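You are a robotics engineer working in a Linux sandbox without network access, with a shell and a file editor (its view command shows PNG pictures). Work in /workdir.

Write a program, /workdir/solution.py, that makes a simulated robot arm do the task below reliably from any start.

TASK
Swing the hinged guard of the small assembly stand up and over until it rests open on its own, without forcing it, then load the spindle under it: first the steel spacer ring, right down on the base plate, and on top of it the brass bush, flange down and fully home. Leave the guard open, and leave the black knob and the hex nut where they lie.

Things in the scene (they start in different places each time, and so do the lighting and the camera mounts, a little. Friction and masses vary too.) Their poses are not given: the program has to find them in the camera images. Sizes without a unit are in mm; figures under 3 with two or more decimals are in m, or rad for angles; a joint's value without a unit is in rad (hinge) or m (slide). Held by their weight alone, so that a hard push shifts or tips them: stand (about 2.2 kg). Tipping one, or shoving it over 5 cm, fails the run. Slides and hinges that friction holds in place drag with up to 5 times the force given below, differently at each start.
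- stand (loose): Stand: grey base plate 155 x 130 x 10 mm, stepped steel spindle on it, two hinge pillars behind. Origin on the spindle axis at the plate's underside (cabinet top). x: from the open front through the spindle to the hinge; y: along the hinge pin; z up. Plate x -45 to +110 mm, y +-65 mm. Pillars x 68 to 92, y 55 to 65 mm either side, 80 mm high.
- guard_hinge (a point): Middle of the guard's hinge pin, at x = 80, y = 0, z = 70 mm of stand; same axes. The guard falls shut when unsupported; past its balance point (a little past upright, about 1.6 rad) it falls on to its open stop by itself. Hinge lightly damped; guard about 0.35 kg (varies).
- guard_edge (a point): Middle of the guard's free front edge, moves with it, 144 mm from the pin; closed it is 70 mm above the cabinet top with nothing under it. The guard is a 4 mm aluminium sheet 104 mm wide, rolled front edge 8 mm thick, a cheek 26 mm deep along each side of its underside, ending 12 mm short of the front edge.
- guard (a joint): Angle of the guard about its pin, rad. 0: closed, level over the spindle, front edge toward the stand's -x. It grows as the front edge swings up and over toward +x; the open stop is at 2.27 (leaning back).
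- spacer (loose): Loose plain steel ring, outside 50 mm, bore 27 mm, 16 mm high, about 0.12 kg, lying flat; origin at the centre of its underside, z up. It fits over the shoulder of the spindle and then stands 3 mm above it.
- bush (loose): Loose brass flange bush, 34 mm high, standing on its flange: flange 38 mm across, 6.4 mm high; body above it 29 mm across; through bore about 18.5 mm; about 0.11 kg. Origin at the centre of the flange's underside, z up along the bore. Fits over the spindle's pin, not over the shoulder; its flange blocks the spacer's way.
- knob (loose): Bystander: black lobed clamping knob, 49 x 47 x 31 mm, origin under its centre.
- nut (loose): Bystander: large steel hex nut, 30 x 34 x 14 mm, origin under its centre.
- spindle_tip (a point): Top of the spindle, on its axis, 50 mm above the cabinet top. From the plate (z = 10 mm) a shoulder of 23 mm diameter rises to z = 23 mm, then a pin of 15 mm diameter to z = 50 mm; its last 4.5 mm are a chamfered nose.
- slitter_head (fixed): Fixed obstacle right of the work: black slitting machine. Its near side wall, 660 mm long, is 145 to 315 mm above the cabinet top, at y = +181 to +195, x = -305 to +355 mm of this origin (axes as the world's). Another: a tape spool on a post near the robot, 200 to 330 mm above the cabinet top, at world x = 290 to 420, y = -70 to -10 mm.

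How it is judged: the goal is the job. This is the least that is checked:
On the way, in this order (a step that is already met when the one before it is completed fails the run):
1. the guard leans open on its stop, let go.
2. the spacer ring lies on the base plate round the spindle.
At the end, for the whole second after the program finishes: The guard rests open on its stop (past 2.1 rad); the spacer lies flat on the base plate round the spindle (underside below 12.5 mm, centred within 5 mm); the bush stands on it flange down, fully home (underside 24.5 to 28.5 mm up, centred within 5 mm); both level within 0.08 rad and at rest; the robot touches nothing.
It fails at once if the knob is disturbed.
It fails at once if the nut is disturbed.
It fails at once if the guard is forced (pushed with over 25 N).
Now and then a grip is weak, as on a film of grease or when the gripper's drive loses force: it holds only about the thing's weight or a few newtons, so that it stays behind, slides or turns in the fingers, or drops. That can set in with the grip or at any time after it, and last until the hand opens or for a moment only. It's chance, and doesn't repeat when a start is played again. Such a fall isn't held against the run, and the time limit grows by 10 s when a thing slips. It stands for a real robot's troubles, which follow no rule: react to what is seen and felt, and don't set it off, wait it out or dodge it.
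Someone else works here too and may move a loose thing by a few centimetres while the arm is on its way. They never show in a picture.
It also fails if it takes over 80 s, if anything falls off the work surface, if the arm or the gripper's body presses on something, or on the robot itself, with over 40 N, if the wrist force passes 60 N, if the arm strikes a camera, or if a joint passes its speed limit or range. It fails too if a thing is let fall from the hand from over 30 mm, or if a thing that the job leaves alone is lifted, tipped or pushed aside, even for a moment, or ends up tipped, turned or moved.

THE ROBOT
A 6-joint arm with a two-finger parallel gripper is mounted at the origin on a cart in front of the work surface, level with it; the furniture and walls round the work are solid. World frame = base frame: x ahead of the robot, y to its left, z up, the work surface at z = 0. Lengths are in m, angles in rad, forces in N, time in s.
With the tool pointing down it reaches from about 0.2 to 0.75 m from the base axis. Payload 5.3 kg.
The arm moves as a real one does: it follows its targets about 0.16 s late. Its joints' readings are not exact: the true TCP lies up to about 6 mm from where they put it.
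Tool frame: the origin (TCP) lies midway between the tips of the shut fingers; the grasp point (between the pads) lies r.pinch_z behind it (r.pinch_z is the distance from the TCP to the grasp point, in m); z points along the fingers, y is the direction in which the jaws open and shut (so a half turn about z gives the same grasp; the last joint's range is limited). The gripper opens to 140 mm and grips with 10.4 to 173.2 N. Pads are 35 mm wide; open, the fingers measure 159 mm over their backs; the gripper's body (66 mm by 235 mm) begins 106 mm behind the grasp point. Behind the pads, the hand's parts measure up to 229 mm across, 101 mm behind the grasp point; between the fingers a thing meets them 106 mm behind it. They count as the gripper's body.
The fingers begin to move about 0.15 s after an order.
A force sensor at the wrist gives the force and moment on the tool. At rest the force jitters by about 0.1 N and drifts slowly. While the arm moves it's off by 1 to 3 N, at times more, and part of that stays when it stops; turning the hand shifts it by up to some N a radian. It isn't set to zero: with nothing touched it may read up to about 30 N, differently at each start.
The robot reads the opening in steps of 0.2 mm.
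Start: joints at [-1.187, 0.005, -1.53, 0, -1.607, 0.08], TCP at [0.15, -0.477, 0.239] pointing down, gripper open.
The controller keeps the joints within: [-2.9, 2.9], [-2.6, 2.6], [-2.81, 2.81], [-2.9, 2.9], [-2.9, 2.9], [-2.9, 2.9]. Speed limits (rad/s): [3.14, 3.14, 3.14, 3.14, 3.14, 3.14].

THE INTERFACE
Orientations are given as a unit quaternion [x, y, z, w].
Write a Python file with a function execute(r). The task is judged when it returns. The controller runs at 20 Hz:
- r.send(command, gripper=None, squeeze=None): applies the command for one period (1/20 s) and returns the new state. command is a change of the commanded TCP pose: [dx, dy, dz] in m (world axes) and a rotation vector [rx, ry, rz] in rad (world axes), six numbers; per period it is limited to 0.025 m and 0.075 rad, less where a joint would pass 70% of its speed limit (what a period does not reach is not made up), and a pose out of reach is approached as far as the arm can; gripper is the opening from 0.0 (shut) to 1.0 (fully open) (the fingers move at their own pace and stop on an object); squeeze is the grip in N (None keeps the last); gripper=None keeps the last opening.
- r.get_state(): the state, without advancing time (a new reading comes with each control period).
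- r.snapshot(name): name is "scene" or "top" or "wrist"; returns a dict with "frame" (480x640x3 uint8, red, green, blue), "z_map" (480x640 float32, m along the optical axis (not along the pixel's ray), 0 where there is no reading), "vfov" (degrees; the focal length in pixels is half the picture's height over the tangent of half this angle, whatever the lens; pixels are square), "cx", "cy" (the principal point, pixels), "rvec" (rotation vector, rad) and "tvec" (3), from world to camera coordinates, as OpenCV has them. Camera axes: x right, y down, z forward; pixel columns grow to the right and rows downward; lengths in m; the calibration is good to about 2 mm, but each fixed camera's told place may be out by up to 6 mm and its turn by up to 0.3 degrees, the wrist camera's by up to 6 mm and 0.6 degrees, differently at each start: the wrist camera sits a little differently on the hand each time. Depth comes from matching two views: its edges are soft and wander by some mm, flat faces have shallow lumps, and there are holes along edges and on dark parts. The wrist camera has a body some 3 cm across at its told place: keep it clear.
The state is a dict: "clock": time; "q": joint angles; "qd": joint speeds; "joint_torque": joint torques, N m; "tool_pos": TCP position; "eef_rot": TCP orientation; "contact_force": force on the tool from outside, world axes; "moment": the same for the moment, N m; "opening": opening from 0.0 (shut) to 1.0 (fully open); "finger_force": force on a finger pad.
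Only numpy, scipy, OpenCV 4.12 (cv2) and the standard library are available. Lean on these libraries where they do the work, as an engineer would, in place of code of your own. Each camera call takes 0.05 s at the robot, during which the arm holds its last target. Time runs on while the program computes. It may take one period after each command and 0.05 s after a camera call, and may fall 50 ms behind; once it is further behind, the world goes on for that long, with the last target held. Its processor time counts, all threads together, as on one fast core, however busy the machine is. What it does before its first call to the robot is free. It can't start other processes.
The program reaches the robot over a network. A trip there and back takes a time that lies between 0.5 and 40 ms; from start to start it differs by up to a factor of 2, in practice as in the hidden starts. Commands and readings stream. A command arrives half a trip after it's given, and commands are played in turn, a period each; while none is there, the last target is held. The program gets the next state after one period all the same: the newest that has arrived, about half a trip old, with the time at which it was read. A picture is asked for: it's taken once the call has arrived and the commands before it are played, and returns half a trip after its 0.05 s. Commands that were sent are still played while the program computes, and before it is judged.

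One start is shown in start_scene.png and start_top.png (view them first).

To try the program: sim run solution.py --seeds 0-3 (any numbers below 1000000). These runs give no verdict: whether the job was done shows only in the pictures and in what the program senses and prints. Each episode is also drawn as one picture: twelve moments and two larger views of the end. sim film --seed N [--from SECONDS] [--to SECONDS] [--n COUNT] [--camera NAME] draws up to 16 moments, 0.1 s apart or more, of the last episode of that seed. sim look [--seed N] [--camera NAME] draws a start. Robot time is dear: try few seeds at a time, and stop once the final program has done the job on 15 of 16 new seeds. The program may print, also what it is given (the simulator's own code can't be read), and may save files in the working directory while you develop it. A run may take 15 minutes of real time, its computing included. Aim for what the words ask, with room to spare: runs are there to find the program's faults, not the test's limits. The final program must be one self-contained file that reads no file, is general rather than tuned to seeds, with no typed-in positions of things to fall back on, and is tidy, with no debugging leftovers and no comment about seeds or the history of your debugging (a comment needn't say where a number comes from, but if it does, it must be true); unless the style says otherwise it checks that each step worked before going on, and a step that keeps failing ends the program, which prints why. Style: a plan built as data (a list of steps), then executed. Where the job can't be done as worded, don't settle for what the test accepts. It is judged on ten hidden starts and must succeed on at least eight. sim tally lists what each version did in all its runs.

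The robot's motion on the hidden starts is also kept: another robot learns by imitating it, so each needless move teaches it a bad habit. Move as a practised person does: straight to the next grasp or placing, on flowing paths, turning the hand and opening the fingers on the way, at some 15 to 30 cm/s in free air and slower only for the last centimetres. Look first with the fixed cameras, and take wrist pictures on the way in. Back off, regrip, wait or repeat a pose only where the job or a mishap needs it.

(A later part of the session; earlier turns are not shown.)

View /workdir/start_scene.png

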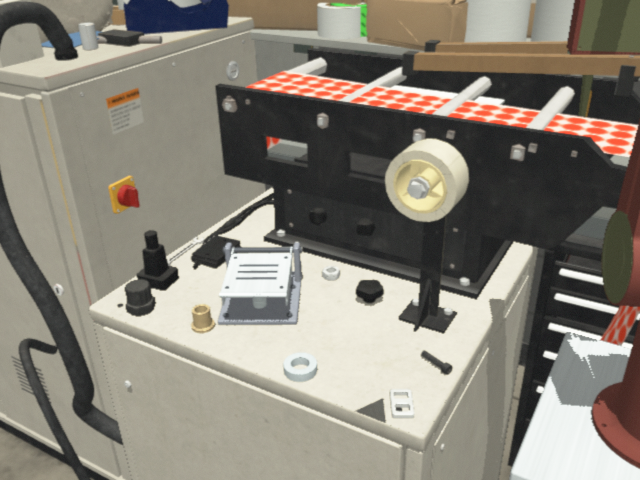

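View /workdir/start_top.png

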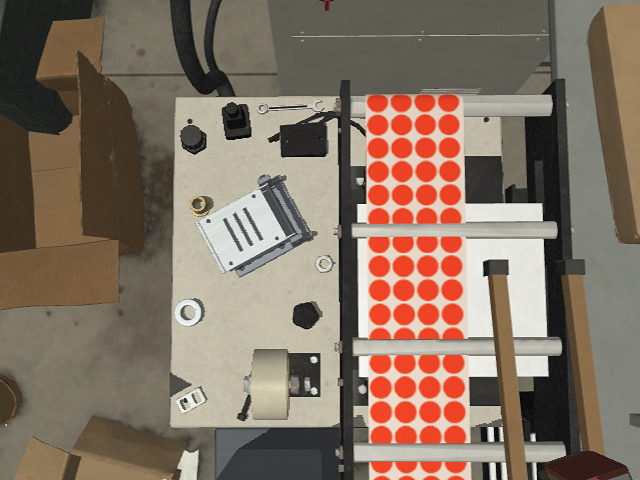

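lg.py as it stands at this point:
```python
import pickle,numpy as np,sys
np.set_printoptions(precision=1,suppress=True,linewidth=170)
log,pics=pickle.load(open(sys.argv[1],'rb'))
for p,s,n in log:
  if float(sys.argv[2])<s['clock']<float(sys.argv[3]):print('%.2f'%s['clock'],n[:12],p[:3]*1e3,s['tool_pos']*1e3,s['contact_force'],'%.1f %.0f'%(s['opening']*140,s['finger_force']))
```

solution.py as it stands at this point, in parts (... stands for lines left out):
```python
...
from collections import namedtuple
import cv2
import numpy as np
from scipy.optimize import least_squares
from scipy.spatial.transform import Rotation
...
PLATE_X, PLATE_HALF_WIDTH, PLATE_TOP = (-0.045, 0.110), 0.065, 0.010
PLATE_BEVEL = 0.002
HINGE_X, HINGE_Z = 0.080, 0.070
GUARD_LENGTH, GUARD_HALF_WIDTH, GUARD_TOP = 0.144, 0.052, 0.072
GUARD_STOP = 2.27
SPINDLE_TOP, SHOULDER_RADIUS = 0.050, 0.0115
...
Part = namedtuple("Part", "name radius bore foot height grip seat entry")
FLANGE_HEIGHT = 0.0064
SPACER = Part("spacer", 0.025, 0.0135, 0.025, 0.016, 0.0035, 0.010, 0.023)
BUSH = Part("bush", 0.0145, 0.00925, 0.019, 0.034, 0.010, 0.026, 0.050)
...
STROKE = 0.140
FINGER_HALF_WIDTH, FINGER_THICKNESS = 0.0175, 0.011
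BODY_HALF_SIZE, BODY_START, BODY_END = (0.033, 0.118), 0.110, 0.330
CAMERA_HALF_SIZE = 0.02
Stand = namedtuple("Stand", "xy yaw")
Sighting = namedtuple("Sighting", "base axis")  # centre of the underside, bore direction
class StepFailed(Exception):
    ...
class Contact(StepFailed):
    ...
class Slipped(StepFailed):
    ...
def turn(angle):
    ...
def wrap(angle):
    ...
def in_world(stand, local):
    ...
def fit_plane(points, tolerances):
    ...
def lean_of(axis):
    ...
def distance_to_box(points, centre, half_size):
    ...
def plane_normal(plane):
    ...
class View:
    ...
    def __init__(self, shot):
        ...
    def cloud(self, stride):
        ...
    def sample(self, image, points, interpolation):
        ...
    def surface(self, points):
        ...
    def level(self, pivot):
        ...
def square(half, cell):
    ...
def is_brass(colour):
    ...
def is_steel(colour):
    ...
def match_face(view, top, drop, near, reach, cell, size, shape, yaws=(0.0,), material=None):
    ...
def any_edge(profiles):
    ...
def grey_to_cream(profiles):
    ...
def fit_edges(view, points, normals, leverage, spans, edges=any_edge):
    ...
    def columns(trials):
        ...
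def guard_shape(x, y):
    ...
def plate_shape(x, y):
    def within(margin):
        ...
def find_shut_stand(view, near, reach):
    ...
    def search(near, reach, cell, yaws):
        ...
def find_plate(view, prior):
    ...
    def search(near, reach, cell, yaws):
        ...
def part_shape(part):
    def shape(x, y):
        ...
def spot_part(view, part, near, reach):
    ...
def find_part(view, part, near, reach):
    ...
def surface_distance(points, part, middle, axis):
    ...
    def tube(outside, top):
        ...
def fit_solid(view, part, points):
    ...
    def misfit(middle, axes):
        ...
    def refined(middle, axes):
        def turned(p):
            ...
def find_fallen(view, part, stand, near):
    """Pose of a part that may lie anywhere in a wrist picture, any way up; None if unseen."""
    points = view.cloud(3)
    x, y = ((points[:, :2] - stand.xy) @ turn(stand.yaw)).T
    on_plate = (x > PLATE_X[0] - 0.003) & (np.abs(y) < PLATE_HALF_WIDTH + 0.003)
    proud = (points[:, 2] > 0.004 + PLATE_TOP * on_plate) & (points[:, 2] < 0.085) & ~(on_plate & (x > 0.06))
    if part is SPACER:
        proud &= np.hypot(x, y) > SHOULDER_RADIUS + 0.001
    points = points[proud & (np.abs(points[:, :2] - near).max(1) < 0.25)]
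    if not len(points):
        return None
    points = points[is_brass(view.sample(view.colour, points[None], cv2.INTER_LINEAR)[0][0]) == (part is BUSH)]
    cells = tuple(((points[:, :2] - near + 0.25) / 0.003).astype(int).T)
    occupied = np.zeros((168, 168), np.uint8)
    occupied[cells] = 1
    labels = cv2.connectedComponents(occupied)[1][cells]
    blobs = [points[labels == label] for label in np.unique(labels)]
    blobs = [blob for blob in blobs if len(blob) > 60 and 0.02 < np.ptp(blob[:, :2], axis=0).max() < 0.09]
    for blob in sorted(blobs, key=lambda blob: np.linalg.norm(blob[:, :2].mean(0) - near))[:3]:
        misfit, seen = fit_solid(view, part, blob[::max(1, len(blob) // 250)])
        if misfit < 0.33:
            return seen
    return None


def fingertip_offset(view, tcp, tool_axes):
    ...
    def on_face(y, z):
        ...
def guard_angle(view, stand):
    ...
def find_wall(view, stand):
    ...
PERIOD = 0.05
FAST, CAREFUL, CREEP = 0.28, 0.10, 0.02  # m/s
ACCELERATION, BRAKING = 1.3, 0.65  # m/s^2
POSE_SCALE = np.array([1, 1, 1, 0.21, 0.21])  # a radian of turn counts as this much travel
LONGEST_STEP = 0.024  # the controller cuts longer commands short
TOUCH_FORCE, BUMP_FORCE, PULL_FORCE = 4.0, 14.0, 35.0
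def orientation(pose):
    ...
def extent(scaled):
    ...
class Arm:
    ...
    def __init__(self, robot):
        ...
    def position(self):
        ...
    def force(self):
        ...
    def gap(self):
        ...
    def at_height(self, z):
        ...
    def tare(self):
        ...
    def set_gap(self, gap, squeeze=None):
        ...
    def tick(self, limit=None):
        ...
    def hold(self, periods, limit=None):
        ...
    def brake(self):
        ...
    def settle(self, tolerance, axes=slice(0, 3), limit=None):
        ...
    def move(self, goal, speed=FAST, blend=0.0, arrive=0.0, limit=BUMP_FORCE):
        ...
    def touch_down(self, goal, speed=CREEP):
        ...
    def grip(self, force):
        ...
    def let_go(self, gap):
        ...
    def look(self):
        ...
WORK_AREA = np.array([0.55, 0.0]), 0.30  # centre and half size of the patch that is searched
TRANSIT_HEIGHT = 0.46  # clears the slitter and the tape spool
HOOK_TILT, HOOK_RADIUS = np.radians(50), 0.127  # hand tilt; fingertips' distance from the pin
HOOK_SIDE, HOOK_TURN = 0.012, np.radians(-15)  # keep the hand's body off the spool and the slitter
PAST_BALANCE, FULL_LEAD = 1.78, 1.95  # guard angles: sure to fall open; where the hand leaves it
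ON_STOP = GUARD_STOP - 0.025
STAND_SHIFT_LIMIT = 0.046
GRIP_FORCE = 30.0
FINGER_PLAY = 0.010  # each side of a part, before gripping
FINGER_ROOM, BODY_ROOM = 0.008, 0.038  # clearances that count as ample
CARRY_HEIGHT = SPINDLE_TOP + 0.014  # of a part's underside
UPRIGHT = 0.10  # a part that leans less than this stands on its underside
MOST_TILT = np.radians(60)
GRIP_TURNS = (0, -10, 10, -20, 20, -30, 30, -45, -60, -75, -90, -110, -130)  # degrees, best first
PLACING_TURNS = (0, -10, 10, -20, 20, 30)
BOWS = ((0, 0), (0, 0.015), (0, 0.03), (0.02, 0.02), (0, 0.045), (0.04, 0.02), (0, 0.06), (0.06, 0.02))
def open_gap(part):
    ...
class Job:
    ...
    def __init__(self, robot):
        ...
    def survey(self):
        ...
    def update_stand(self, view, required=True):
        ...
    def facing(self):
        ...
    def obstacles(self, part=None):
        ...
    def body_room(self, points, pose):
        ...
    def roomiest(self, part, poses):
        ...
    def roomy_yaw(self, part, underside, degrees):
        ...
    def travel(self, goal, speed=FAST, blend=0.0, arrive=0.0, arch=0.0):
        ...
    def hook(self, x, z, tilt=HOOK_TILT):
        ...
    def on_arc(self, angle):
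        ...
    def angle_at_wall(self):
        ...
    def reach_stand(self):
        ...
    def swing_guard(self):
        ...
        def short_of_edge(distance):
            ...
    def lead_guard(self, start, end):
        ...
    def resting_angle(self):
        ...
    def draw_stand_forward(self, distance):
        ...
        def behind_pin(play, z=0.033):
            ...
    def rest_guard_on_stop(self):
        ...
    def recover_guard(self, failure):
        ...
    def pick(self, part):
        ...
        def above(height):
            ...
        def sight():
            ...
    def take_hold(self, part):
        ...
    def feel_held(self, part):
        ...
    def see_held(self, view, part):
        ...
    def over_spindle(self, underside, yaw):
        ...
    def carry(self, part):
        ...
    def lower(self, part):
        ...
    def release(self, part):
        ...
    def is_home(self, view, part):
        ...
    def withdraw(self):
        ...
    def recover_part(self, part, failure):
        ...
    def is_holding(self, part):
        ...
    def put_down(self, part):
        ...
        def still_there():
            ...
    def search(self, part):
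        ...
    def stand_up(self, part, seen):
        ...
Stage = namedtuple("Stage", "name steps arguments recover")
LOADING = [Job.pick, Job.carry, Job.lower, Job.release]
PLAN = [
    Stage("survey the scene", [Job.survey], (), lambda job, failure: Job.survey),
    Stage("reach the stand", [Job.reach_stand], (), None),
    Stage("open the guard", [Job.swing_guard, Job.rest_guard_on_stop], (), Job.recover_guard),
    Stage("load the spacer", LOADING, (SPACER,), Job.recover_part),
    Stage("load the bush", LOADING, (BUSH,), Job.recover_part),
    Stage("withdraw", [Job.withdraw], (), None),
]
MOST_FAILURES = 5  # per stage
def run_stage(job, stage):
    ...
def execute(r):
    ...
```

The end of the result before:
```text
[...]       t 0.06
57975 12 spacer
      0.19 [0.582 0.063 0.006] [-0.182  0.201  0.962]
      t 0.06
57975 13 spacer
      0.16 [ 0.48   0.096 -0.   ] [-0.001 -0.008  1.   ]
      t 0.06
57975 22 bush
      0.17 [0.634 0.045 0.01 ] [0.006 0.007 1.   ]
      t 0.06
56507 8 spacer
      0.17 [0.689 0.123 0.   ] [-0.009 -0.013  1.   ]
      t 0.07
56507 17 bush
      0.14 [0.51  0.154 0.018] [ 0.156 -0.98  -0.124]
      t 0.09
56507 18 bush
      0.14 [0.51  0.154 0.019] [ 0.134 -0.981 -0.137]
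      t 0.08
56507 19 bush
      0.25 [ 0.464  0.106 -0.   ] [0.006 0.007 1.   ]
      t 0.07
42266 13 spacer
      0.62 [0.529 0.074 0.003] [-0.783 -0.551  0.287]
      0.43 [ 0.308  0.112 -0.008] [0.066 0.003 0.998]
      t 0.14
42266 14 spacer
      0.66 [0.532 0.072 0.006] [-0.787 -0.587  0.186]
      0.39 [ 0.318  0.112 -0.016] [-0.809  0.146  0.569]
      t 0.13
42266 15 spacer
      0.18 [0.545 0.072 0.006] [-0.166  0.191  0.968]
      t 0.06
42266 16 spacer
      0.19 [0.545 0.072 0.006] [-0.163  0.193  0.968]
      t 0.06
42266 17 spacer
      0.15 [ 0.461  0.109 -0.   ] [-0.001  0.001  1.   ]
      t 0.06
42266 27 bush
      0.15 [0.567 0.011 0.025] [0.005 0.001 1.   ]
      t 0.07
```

```bash
cd /workdir; python3 - <<'E'
exec(open('ed.py').read())
rep("        if misfit < 0.33:","        if misfit < 0.33 and seen.base[2] > -0.004:")
save()
E
cat solution.py dev.py drop.py > ex.py; sim run ex.py --seeds 13,15,20-23 | grep -v -e fit_solid
```

```text
seed 13: stopped at 39.95 s: the force at the wrist passed 60 N (39.95 s, 0.45 s of it while the program computed)
  peaks (forces smoothed over 0.04 s; joint_speed as a share of its limit): {'wrist_N': 63.82, 'joint_speed': 0.7}; upsets: ['stand was moved 32 mm at 4.0 s']
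  printed:
      7.93 #6 guard_angle 1.7328
      8.29 #7 guard_angle 1.7318
    The slitter stops the guard at 1.73 rad: sliding the stand forward.
      11.85 #10 guard_angle 1.742
      12.21 #11 guard_angle 1.7436
      13.56 #12 guard_angle 2.1491
      13.92 #13 guard_angle 2.1499
    The stand may be slid no further: the guard leans on the slitter, at 2.15 rad.
      DROP 0 0.07974894647314343 17.175
    load the spacer: the grip on the spacer is weak.
      18.46 #17 find_fallen [[0.5252, 0.1383, -0.0001], [0.0043, 0.0, 1.0]]
    load the spacer: the spacer stuck 9 mm short of home.
    load the spacer: the spacer left the fingers.
    load the spacer: the hand met something with 19 N.
      24.65 #22 find_fallen [[0.5562, 0.0261, 0.0096], [0.004, 0.002, 1.0]]
      DROP 1 0.07921590077232635 27.4583
    load the bush: the grip on the bush is weak.
      28.66 #26 find_fallen [[0.6263, 0.0777, 0.0181], [0.5604, 0.8162, -0.1405]]
      28.79 #27 find_fallen [[0.6274, 0.0772, 0.0181], [0.5417, 0.8291, -0.1385]]
      38.61 #28 find_fallen [[0.6835, 0.0925, -0.0007], [0.0084, 0.0017, 1.0]]
    load the bush: the hand met something with 46 N.
seed 15: ran (34.33 s, 1.79 s of it while the program computed)
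  peaks (forces smoothed over 0.04 s; joint_speed as a share of its limit): {'wrist_N': 14.92, 'joint_speed': 0.48}
  printed:
      8.12 #6 guard_angle 2.2717
      DROP 0 0.062406077010412744 11.275
    load the spacer: the grip on the spacer is weak.
      12.52 #10 find_fallen [[0.5547, 0.0436, 0.0342], [0.4731, -0.881, 0.0108]]
      12.64 #11 find_fallen [[0.5545, 0.0436, 0.0342], [0.4737, -0.8807, 0.0037]]
      19.36 #12 find_fallen [[0.4507, 0.1081, -0.0001], [-0.0064, -0.0059, 1.0]]
    load the spacer: the hand met something with 16 N.
      DROP 1 0.07689173678423536 29.0333
    load the bush: the grip on the bush is weak.
      30.25 #23 find_fallen [[0.6529, 0.1222, 0.0338], [-0.0143, -0.0169, -0.9998]]
      30.42 #24 find_fallen [[0.653, 0.1219, 0.0337], [-0.0114, -0.0166, -0.9998]]
    load the bush: the bush has landed upside down.
      30.88 #25 find_fallen [[0.6527, 0.1218, 0.0336], [-0.0069, -0.0068, -1.0]]
      31.06 #26 find_fallen [[0.653, 0.1217, 0.0338], [-0.0079, -0.0111, -0.9999]]
    load the bush: the bush has landed upside down.
      31.52 #27 find_fallen [[0.6529, 0.1221, 0.0338], [-0.0139, -0.0098, -0.9999]]
      31.70 #28 find_fallen [[0.653, 0.1221, 0.0339], [-0.01, -0.0091, -0.9999]]
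    load the bush: the bush has landed upside down.
      32.19 #29 find_fallen [[0.6531, 0.1223, 0.0338], [-0.0236, -0.026, -0.9994]]
      32.35 #30 find_fallen [[0.6526, 0.1218, 0.0339], [0.0118, -0.0073, -0.9999]]
    load the bush: the bush has landed upside down.
    Stopped: could not load the bush.
    final [[0.5717, 0.0101], -0.9173] [[0.0017, -0.0015, 0.0104], [0.1192, 0.1024, 0.0]]
    clear spool,wall [0.022 0.043]
    saved d/r_22111.pk t=33.0
seed 20: stopped at 32.56 s: the force at the wrist passed 60 N (32.56 s, 0.38 s of it while the program computed)
  peaks (forces smoothed over 0.04 s; joint_speed as a share of its limit): {'wrist_N': 60.42, 'joint_speed': 0.7}; upsets: ['stand was moved 26 mm at 4.1 s']
  printed:
      8.17 #6 guard_angle 2.2653
      DROP 0 0.09551464645258914 10.775
    load the spacer: the grip on the spacer is weak.
      12.17 #10 find_fallen [[0.533, 0.1015, -0.0002], [-0.0024, 0.0106, 0.9999]]
      DROP 1 0.09131665767025844 20.0333
    load the bush: the grip on the bush is weak.
      21.32 #19 find_fallen [[0.637, 0.0745, 0.0185], [0.6762, 0.7238, -0.1371]]
      21.46 #20 find_fallen [[0.6367, 0.0745, 0.0182], [0.6824, 0.7198, -0.1276]]
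      31.28 #21 find_fallen [[0.6707, 0.1022, -0.0006], [-0.0219, -0.0075, 0.9997]]
    load the bush: the hand met something with 32 N.
seed 21: ran (36.23 s, 0.96 s of it while the program computed)
  peaks (forces smoothed over 0.04 s; joint_speed as a share of its limit): {'wrist_N': 9.08, 'joint_speed': 0.27}
  printed:
      8.18 #6 guard_angle 2.2294
      8.53 #7 guard_angle 2.2289
    The slitter stops the guard at 2.23 rad: sliding the stand forward.
      11.09 #10 guard_angle 2.2637
      DROP 0 0.06994994263021129 14.3
    load the spacer: the grip on the spacer is weak.
      15.53 #14 find_fallen [[0.5397, 0.089, -0.0002], [-0.0093, 0.0058, 0.9999]]
      DROP 1 0.10175484945538131 23.35
    load the bush: the grip on the bush is weak.
      24.65 #23 find_fallen [[0.5725, 0.152, 0.0192], [-0.8798, -0.4502, -0.1526]]
      24.79 #24 find_fallen [[0.5657, 0.167, 0.0151], [-0.8217, -0.5698, -0.0125]]
      24.85 #25 find_fallen None
      25.65 #26 find_fallen None
      26.35 #27 find_fallen None
    load the bush: the bush is not to be found.
      27.41 #28 find_fallen None
      28.26 #29 find_fallen None
      28.97 #30 find_fallen None
    load the bush: the bush is not to be found.
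      30.02 #31 find_fallen None
      30.87 #32 find_fallen None
      31.57 #33 find_fallen None
    load the bush: the bush is not to be found.
      32.62 #34 find_fallen None
      33.48 #35 find_fallen None
      34.18 #36 find_fallen None
    load the bush: the bush is not to be found.
    Stopped: could not load the bush.
    final [[0.5741, 0.0168], -1.0397] [[-0.0003, 0.0, 0.0104], [0.1119, 0.1088, 0.0]]
    clear spool,wall [0.023 0.074]
    saved d/r_64345.pk t=34.9
seed 22: ran (50.97 s, 1.21 s of it while the program computed)
  peaks (forces smoothed over 0.04 s; joint_speed as a share of its limit): {'wrist_N': 14.9, 'joint_speed': 0.49}
  printed:
      8.13 #6 guard_angle 2.2739
      DROP 0 0.10847950538628759 10.5917
    load the spacer: the grip on the spacer is weak.
      11.97 #9 find_fallen [[0.652, 0.0682, 0.0066], [0.1969, 0.1791, 0.9639]]
      12.09 #10 find_fallen [[0.6519, 0.0684, 0.0065], [0.2084, 0.1811, 0.9611]]
      24.82 #11 find_fallen [[0.6679, 0.1125, 0.0002], [0.0045, 0.0011, 1.0]]
    load the spacer: the spacer stuck 3 mm short of home.
      DROP 1 0.09058201242156529 35.0583
    load the bush: the grip on the bush is weak.
      36.35 #22 find_fallen [[0.5353, 0.1248, 0.0187], [0.4079, -0.9037, -0.13]]
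      36.50 #23 find_fallen [[0.5356, 0.1253, 0.0185], [0.3989, -0.908, -0.128]]
      43.67 #24 find_fallen [[0.4782, 0.0929, -0.0003], [-0.0074, 0.0032, 1.0]]
      48.99 #30 guard_angle 2.2417
    Done: the guard is open, the spacer and the bush are home.
    final [[0.6015, 0.007], -0.8587] [[0.0001, -0.0006, 0.0106], [0.0008, 0.0002, 0.0265]]
    clear spool,wall [0.018 0.05 ]
    saved d/r_42398.pk t=49.7
seed 23: stopped at 39.88 s: the arm or the gripper's body pressed on something with over 40 N (gripper body/arm wrist3 on tape_arm c8) (39.88 s, 0.57 s of it while the program computed)
  peaks (forces smoothed over 0.04 s; joint_speed as a share of its limit): {'wrist_N': 49.9, 'joint_speed': 0.59}; upsets: ['stand was moved 27 mm at 4.0 s']
  printed:
      8.23 #6 guard_angle 2.2702
    load the spacer: the grip on the spacer is weak.
      12.82 #9 find_fallen [[0.6744, 0.0959, -0.0002], [0.0036, -0.0004, 1.0]]
      DROP 0 0.09856785911423324 15.575
    load the spacer: the grip on the spacer is weak.
      17.51 #12 find_fallen [[0.6632, 0.089, 0.005], [0.1946, 0.0928, 0.9765]]
      17.64 #13 find_fallen [[0.6631, 0.089, 0.0052], [0.191, 0.0982, 0.9767]]
      25.32 #14 find_fallen [[0.6782, 0.0965, -0.0002], [0.0138, 0.0027, 0.9999]]
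      DROP 1 0.11201629301854679 33.5417
    load the bush: the grip on the bush is weak.
      34.91 #23 find_fallen [[0.5781, 0.0992, 0.0185], [-0.8779, 0.4598, -0.1336]]
      35.06 #24 find_fallen [[0.5772, 0.0978, 0.0183], [-0.8752, 0.4682, -0.1216]]
seed 13 drawn, picture: /workdir/pics/film_41_13.png
seed 15 drawn, picture: /workdir/pics/film_41_15.png
seed 20 drawn, picture: /workdir/pics/film_41_20.png
seed 21 drawn, picture: /workdir/pics/film_41_21.png
seed 22 drawn, picture: /workdir/pics/film_41_22.png
seed 23 drawn, picture: /workdir/pics/film_41_23.png
6 run
```

```bash
cd /workdir; python3 lg.py d/r_22111.pk 22.2 26.6; python3 lg.py d/r_42398.pk 28 30.6; cat > t14.py <<'E'
import solution as S,rv,glob,pickle,time,sys
from solution import *
np.set_printoptions(precision=1,suppress=True)
for f,st in(('22111',([.5717,.0101],-.917)),('42398',([.6015,.007],-.8587))):
    s=Stand(np.array(st[0]),st[1])
    for i,v in enumerate(rv.views('d/r_%s.pk'%f,S)):
        if 'carry' in v.tag and v.state['opening']>.3:
            p=find_part(v,SPACER,v.tcp+v.tool_axes@(0,0,.0035),.008);q=find_plate(v,s)
            print(f,i,round(v.state['clock'],2),((p.base-v.tcp)@v.tool_axes*1e3),p.axis*100,q and q.xy*1e3,v.tcp*1e3)
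E
python3 t14.py
```

```text
22.27 carry [571.6  10.8  64.6] [569.5  20.1  68.7] [-2.7 -7.6  5. ] 48.5 30
22.32 carry [572.3   9.4  60.8] [570.3  17.6  68. ] [-2.2 -6.2  4.9] 48.5 30
22.38 carry [572.8   8.5  58.5] [570.2  15.2  66.1] [-2.5 -6.8  5.3] 48.5 30
22.43 carry [572.9   8.3  57.9] [569.4  13.1  63.6] [-2.  -7.7  3.3] 48.5 30
22.48 settle [572.9   8.3  57.9] [569.4  11.4  61.4] [-3.8 -6.4  3.6] 48.5 30
22.52 settle [572.9   8.3  57.9] [570.6  10.4  59.9] [-2.2 -7.4  3.5] 48.5 30
22.57 settle [572.9   8.3  57.9] [571.5   9.7  58.8] [-2.4 -7.2  2.9] 48.5 30
22.62 lower [572.9   8.3  54.6] [572.1   9.2  58.2] [-3.5 -7.3  3.5] 48.5 30
22.68 lower [572.9   8.3  50.6] [573.    8.9  57.6] [-4.3 -7.1  3.6] 48.5 30
22.73 lower [572.9   8.3  46.6] [574.5   8.8  56.7] [-3.7 -6.1  3.6] 48.5 30
22.77 lower [572.9   8.3  42.6] [575.7   8.8  54.7] [-2.3 -5.7  4.5] 48.5 30
22.82 lower [572.9   8.3  38.6] [575.7   8.7  51.3] [-2.2 -5.8  4.8] 48.5 30
22.88 lower [572.9   8.3  34.6] [575.3   8.6  47.1] [-2.8 -6.2  3.4] 48.5 30
22.93 lower [572.9   8.3  32. ] [574.7   8.5  42.8] [-3.  -6.3  4.4] 48.5 30
22.98 lower [572.9   8.3  31. ] [574.1   8.4  38.6] [-3.  -6.7  3.4] 48.5 30
23.02 lower [572.9   8.3  29.5] [573.6   8.4  35.1] [-4.  -5.   2.9] 48.5 30
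23.07 lower [572.9   8.3  28. ] [573.3   8.3  32.4] [-3.2 -6.   2.7] 48.5 30
23.12 lower [572.9   8.3  26.5] [573.2   8.3  30.4] [-3.4 -6.6  3.2] 48.5 30
23.18 lower [572.9   8.3  25. ] [573.1   8.3  28.6] [-2.9 -6.6  3.1] 48.5 30
23.23 lower [572.9   8.3  23.5] [573.1   8.3  27. ] [-3.5 -6.2  2.7] 48.5 30
23.27 lower [572.9   8.3  22. ] [573.1   8.3  25.4] [-3.5 -6.5  4.4] 48.5 30
23.32 lower [572.9   8.3  20.5] [573.3   8.3  24.5] [-6.3 -7.9 18.1] 48.5 30
23.38 recover_part [573.3   8.3  26.3] [573.6   8.2  24. ] [-6.9 -8.5 19.7] 48.5 30
23.43 recover_part [573.3   8.3  26.3] [573.7   8.2  23.9] [-7.7 -7.  18.9] 48.5 30
23.48 recover_part [573.3   8.3  26.3] [573.7   8.2  23.8] [-6.9 -7.4 19.2] 48.5 30
23.52 recover_part [573.3   8.3  26.3] [573.7   8.2  23.9] [-6.9 -7.3 19.2] 48.5 30
23.57 carry [573.3   8.3  29.5] [573.7   8.2  23.8] [-6.9 -7.4 19.3] 48.5 30
23.62 carry [573.3   8.3  36. ] [573.7   8.2  23.9] [-7.  -7.4 19.2] 48.5 30
23.68 carry [573.3   8.3  43.5] [573.6   8.2  24. ] [-3.4 -6.5 13.8] 48.5 30
23.73 carry [573.3   8.3  51. ] [572.5   8.1  25.1] [-2.7 -7.3  2.3] 48.5 30
23.77 carry [573.3   8.3  57.9] [570.4   7.9  28.3] [-5.2 -6.9  1.3] 48.5 30
23.82 carry [573.3   8.3  63.1] [569.7   7.9  34.4] [-5.4 -6.8  2.8] 48.5 30
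23.88 carry [573.3   8.3  66.7] [570.4   7.9  41.8] [-4.8 -6.6  3.4] 48.5 30
23.93 carry [573.3   8.3  68.6] [571.4   8.   49.2] [-2.7 -5.8  4.4] 48.5 30
24.07 carry [573.    8.7  67.4] [573.3   8.2  62.9] [-3.3 -6.7  3.6] 48.5 30
24.12 carry [572.5   9.5  62.9] [573.3   8.2  64.4] [-3.3 -6.1  5.1] 48.5 30
24.18 carry [572.1  10.   59.6] [573.4   8.2  64.7] [-3.  -6.5  4. ] 48.5 30
24.23 carry [571.9  10.3  57.8] [573.4   8.2  64.7] [-3.5 -6.4  3.5] 48.5 30
24.27 carry [571.9  10.3  57.7] [573.    8.2  64.2] [-3.9 -6.8  4.1] 48.5 30
24.32 lower [571.9  10.3  54.4] [573.    8.2  62.8] [-3.8 -6.5  3.1] 48.5 30
24.38 lower [571.9  10.3  50.4] [573.3   8.2  61.2] [-3.6 -6.1  4. ] 48.5 30
24.43 lower [571.9  10.3  46.4] [573.5   8.2  59.3] [-3.4 -5.7  3.9] 48.5 30
24.48 lower [571.9  10.3  42.4] [573.9   8.2  57.1] [-2.9 -6.4  4.2] 48.5 30
24.52 lower [571.9  10.3  38.4] [574.    8.2  53.8] [-2.5 -5.9  3.8] 48.5 30
24.57 lower [571.9  10.3  34.4] [573.8   8.4  49.7] [-3.2 -6.2  3.7] 48.5 30
24.62 lower [571.9  10.3  31.8] [573.5   8.7  45.1] [-2.8 -6.7  3.5] 48.5 30
24.68 lower [571.9  10.3  30.8] [573.    9.   40.6] [-3.  -6.1  2.8] 48.5 30
24.73 lower [571.9  10.3  29.3] [572.6   9.3  36.7] [-2.9 -6.2  2.4] 48.5 30
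24.77 lower [571.9  10.3  27.8] [572.3   9.5  33.6] [-3.5 -6.2  2. ] 48.5 30
24.82 lower [571.9  10.3  26.3] [572.1   9.7  31.2] [-3.4 -6.8  2.3] 48.5 30
24.88 lower [571.9  10.3  24.8] [572.1   9.9  29.1] [-2.9 -6.5  3.1] 48.5 30
24.93 lower [571.9  10.3  23.3] [572.   10.   27.3] [-3.1 -7.2  3.6] 48.5 30
24.98 lower [571.9  10.3  21.8] [572.   10.1  25.5] [-3.2 -6.4  3.2] 48.5 30
25.02 lower [571.9  10.3  20.3] [572.   10.2  23.8] [-2.6 -6.5  3.4] 48.5 30
25.07 lower [571.9  10.3  18.5] [572.   10.2  22.2] [-3.6 -6.6  3.1] 48.5 30
25.12 lower [571.9  10.3  17.5] [571.9  10.2  20.6] [-3.4 -6.8  3.1] 48.5 30
25.18 lower [571.9  10.3  16.5] [571.9  10.3  19. ] [-3.3 -6.5  3.3] 48.5 30
25.23 lower [571.9  10.3  15.5] [571.9  10.3  17.6] [-3.  -6.2  3.3] 48.5 30
25.27 lower [571.9  10.3  14.5] [571.8  10.2  16.4] [-3.1 -5.8  3.2] 48.5 30
25.32 lower [571.9  10.3  13.5] [571.9  10.2  15.3] [-4.  -6.   3.2] 48.5 30
25.38 lower [571.9  10.3  13.1] [571.9   9.9  14.3] [-3.6 -6.9  3.5] 48.5 30
25.43 lower [571.9  10.3  13.1] [571.9   9.8  13.4] [-3.5 -6.1  3.7] 48.5 30
25.48 lower [571.9  10.3  13.1] [571.9   9.8  12.8] [-3.9 -6.   6.8] 48.5 30
25.52 lower [571.9  10.3  13.1] [572.1   9.8  12.7] [-4.2 -6.6  8.5] 48.5 30
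25.57 let_go [571.9  10.3  13.9] [572.2   9.8  12.7] [-4.2 -6.6  8.6] 48.5 30
25.62 let_go [571.9  10.3  13.9] [572.3   9.8  12.7] [-4.1 -6.6  8.4] 48.5 30
25.68 let_go [571.9  10.3  13.9] [572.3   9.8  12.7] [-4.1 -6.6  8.4] 48.5 30
25.73 let_go [571.9  10.3  13.9] [572.3   9.8  12.7] [-3.  -6.9  4.7] 55.0 0
25.77 release [571.9  10.3  17.2] [572.2   9.8  12.6] [-3.7 -6.7  4.5] 64.3 0
25.82 release [571.9  10.3  23.7] [572.3   9.8  12.6] [-3.6 -6.5  4.5] 68.1 0
25.88 release [571.9  10.3  33.4] [572.3   9.8  12.6] [-2.9 -6.5  4.5] 69.3 0
25.93 release [571.9  10.3  46. ] [570.2   9.6  13.5] [-3.5 -6.6  0.7] 69.7 0
25.98 release [571.9  10.3  56.9] [567.9   9.4  18.4] [-3.6 -6.8  1.1] 69.9 0
26.02 release [571.9  10.3  66.3] [567.7   9.4  27. ] [-3.8 -6.6  5.2] 70.0 0
26.07 release [571.9  10.3  73.9] [568.5   9.5  36.9] [-4.7 -5.9  5.3] 70.0 0
26.18 travel [573.9  12.2  80. ] [569.7   9.6  54.7] [-3.2 -6.7  6.9] 70.0 0
26.23 travel [577.7  15.6  83.7] [570.2   9.8  61.3] [-5.1 -8.3  4.4] 70.0 0
26.27 travel [583.2  20.7  85.2] [571.7  10.9  67.4] [-4.2 -8.6  6. ] 70.0 0
26.32 travel [590.1  27.   84.2] [574.8  13.2  73.8] [-4.6 -8.6  3.9] 63.6 0
26.38 travel [597.8  34.1  80. ] [580.2  16.9  80. ] [-4.6 -8.6  8. ] 54.4 0
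26.43 travel [607.8  43.2  76.9] [586.7  21.9  83.1] [-4.  -9.1  8. ] 50.8 0
26.48 travel [618.1  52.6  75.7] [593.8  28.   83.3] [-4.2 -8.6  5.8] 49.6 0
26.52 travel [628.   61.7  74.5] [601.8  35.2  82.1] [-4.3 -7.3  5.1] 49.2 0
26.57 travel [637.   69.9  74.3] [610.7  43.3  80.7] [-5. -7.  5.] 49.0 0
28.09 carry [603.3   6.8  63.8] [604.8  14.5  65.4] [ -3.   -7.9 -18.9] 49.0 30
28.14 carry [603.    6.5  59.8] [604.1  13.   64.9] [ -2.1  -8.6 -18.1] 49.0 30
28.19 carry [602.7   6.3  57.5] [603.8  11.7  63.4] [ -1.7  -9.1 -18.8] 48.5 13
28.24 carry [602.7   6.2  57. ] [603.4  10.5  61.1] [ -2.4  -8.1 -18.3] 48.7 10
28.29 settle [602.7   6.2  57. ] [602.9   9.5  58.9] [ -2.6  -8.2 -20.5] 48.3 30
28.34 settle [602.7   6.2  57. ] [602.5   8.7  57.3] [ -2.7  -8.7 -20.2] 48.3 30
28.39 lower [602.7   6.2  53.8] [602.3   8.1  56.4] [ -2.4  -8.7 -19.8] 48.3 30
28.44 lower [602.7   6.2  49.8] [602.4   7.6  55.5] [ -3.1  -8.5 -20.2] 48.3 30
28.49 lower [602.7   6.2  45.8] [602.7   7.2  54.3] [ -2.6  -7.8 -18.9] 48.3 30
28.54 lower [602.7   6.2  41.8] [603.1   7.   52.6] [ -2.2  -8.3 -19.1] 48.3 30
28.59 lower [602.7   6.2  37.8] [603.6   6.8  50.7] [ -1.8  -8.5 -20.7] 48.3 30
28.64 lower [602.7   6.2  33.8] [604.1   6.7  48.6] [ -2.2  -8.4 -19. ] 48.3 30
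28.69 lower [602.7   6.2  31.1] [604.5   6.6  45.5] [ -2.4  -8.5 -19.8] 48.3 30
28.74 lower [602.7   6.2  30.1] [604.4   6.5  41.7] [ -2.5  -8.7 -20.1] 48.3 30
28.79 lower [602.7   6.2  28.6] [604.    6.4  38. ] [ -2.3  -9.1 -21.1] 48.3 30
28.84 lower [602.7   6.2  27.1] [603.6   6.3  34.9] [ -1.1  -8.7 -20.6] 48.3 30
28.89 lower [602.7   6.2  25.6] [603.4   6.3  32.3] [ -1.6  -9.1 -20.3] 48.3 30
28.94 lower [602.7   6.2  24.1] [603.3   6.3  30. ] [ -0.9  -8.6 -19.4] 48.3 30
28.99 lower [602.7   6.2  22.6] [603.2   6.3  27.9] [ -0.9  -8.3 -19.8] 48.3 30
29.04 lower [602.7   6.2  21.1] [603.1   6.3  25.9] [ -2.3  -8.2 -19.7] 48.3 30
29.09 lower [602.7   6.2  19.6] [603.    6.3  24.1] [ -2.6  -8.6 -20.2] 48.3 30
29.14 lower [602.7   6.2  17.8] [602.9   6.3  22.3] [ -2.5  -8.4 -19.8] 48.3 30
29.19 lower [602.7   6.2  16.8] [602.9   6.3  20.6] [ -2.1  -8.5 -19.6] 48.3 30
29.24 lower [602.7   6.2  15.8] [602.8   6.2  18.9] [ -1.8  -8.6 -20.1] 48.3 30
29.29 lower [602.7   6.2  14.8] [602.7   6.2  17.4] [ -2.2  -8.3 -20.2] 48.3 30
29.34 lower [602.7   6.2  13.8] [602.7   6.2  16.2] [ -2.2  -8.7 -20.1] 48.3 30
29.39 lower [602.7   6.2  12.8] [602.7   6.2  15. ] [ -2.   -8.8 -19.5] 48.3 30
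29.44 lower [602.7   6.2  12.4] [602.7   6.2  14.9] [-4.6 -8.5 -5.1] 48.3 30
29.49 recover_part [602.7   6.2  15.7] [603.1   6.2  14.9] [-5.6 -9.4 -4.7] 48.3 30
29.54 recover_part [602.7   6.2  15.7] [603.3   6.2  14.9] [-5.3 -9.1 -4.2] 48.3 30
29.59 recover_part [602.7   6.2  15.7] [603.3   6.2  14.9] [-5.4 -9.  -4.3] 48.3 30
29.64 recover_part [602.7   6.2  15.7] [603.3   6.2  14.9] [-5.3 -9.  -4.2] 48.3 30
29.69 carry [602.7   6.2  18.9] [603.3   6.2  14.9] [-5.3 -9.2 -4.2] 48.3 30
29.74 carry [602.7   6.2  25.4] [603.3   6.2  14.9] [-5.3 -9.  -4.2] 48.3 30
29.79 carry [602.7   6.2  32.9] [603.3   6.2  14.9] [-3.5 -8.9 -5.2] 48.3 30
29.84 carry [602.7   6.2  40.4] [602.2   6.2  15.2] [ -1.   -8.3 -22.9] 48.3 30
29.89 carry [602.7   6.2  47.9] [599.8   6.   17.8] [ -0.8  -8.9 -25.6] 48.3 30
29.94 carry [602.7   6.2  55.2] [599.6   6.   23.8] [ -0.6  -7.3 -22.4] 48.3 30
29.99 carry [602.7   6.2  60.9] [599.6   6.   31.7] [ -3.   -7.3 -19.6] 48.3 30
30.04 carry [602.7   6.2  64.9] [600.1   6.   40. ] [ -2.8  -9.9 -17.6] 48.3 30
30.09 carry [602.7   6.2  67.4] [601.    6.1  47.9] [ -1.7  -8.9 -18.1] 48.3 30
30.24 carry [602.5   6.2  66.4] [602.7   6.3  62.4] [ -2.4  -8.9 -18.8] 48.3 30
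30.29 carry [602.3   6.2  62.3] [602.7   6.3  63.9] [ -1.8  -8.3 -19.1] 48.3 30
30.34 carry [602.1   6.2  59.8] [602.7   6.3  64.2] [ -1.9  -8.2 -19.5] 48.3 30
30.39 carry [602.1   6.2  59.1] [602.7   6.3  64.2] [ -2.   -8.2 -19.6] 48.3 30
30.44 lower [602.    6.2  55.2] [602.7   6.3  64.2] [ -2.   -8.1 -20. ] 48.3 30
30.49 lower [602.    6.2  51.2] [602.9   6.3  63.6] [ -2.2  -8.7 -19.2] 48.3 30
30.54 lower [602.    6.2  47.2] [603.6   6.3  61.9] [ -2.   -7.9 -19. ] 48.3 30
30.59 lower [602.    6.2  43.2] [604.1   6.4  59.6] [ -2.   -8.6 -18.2] 48.3 30
22111 9 11.22 [-1.4 -0.1  4. ] [ -0.7  -0.4 100. ] None [537.6  86.   71.4]
22111 15 21.82 [-0.3 -0.2  3.8] [ -0.1  -0.6 100. ] None [535.9  86.9  71.4]
22111 16 22.23 [-0.3 -0.2  3.9] [ -0.6  -0.3 100. ] [573.    7.9] [565.7  28.7  70.8]
22111 17 23.98 [0.1 0.  3.7] [ 2.2 -2.9 99.9] [572.2   9.7] [571.4   8.   50.9]
22111 18 24.02 [ 0.1 -0.   3.7] [ 2.1 -3.2 99.9] [572.1   9.8] [572.3   8.1  57.1]
42398 14 27.63 [1.1 0.1 3. ] [ -0.3  -1.1 100. ] [602.5   6.8] [637.8  63.8  63.7]
42398 15 28.04 [ 1.1 -0.   3. ] [  0.9   0.  100. ] [602.   7.] [608.2  20.5  66.7]
42398 16 30.14 [1.  0.2 5.1] [ -0.1  -0.1 100. ] [601.5   7. ] [601.    6.1  49. ]
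42398 17 30.19 [1.  0.3 5.1] [ -0.8  -0.5 100. ] [601.4   7. ] [601.8   6.2  55.6]
```

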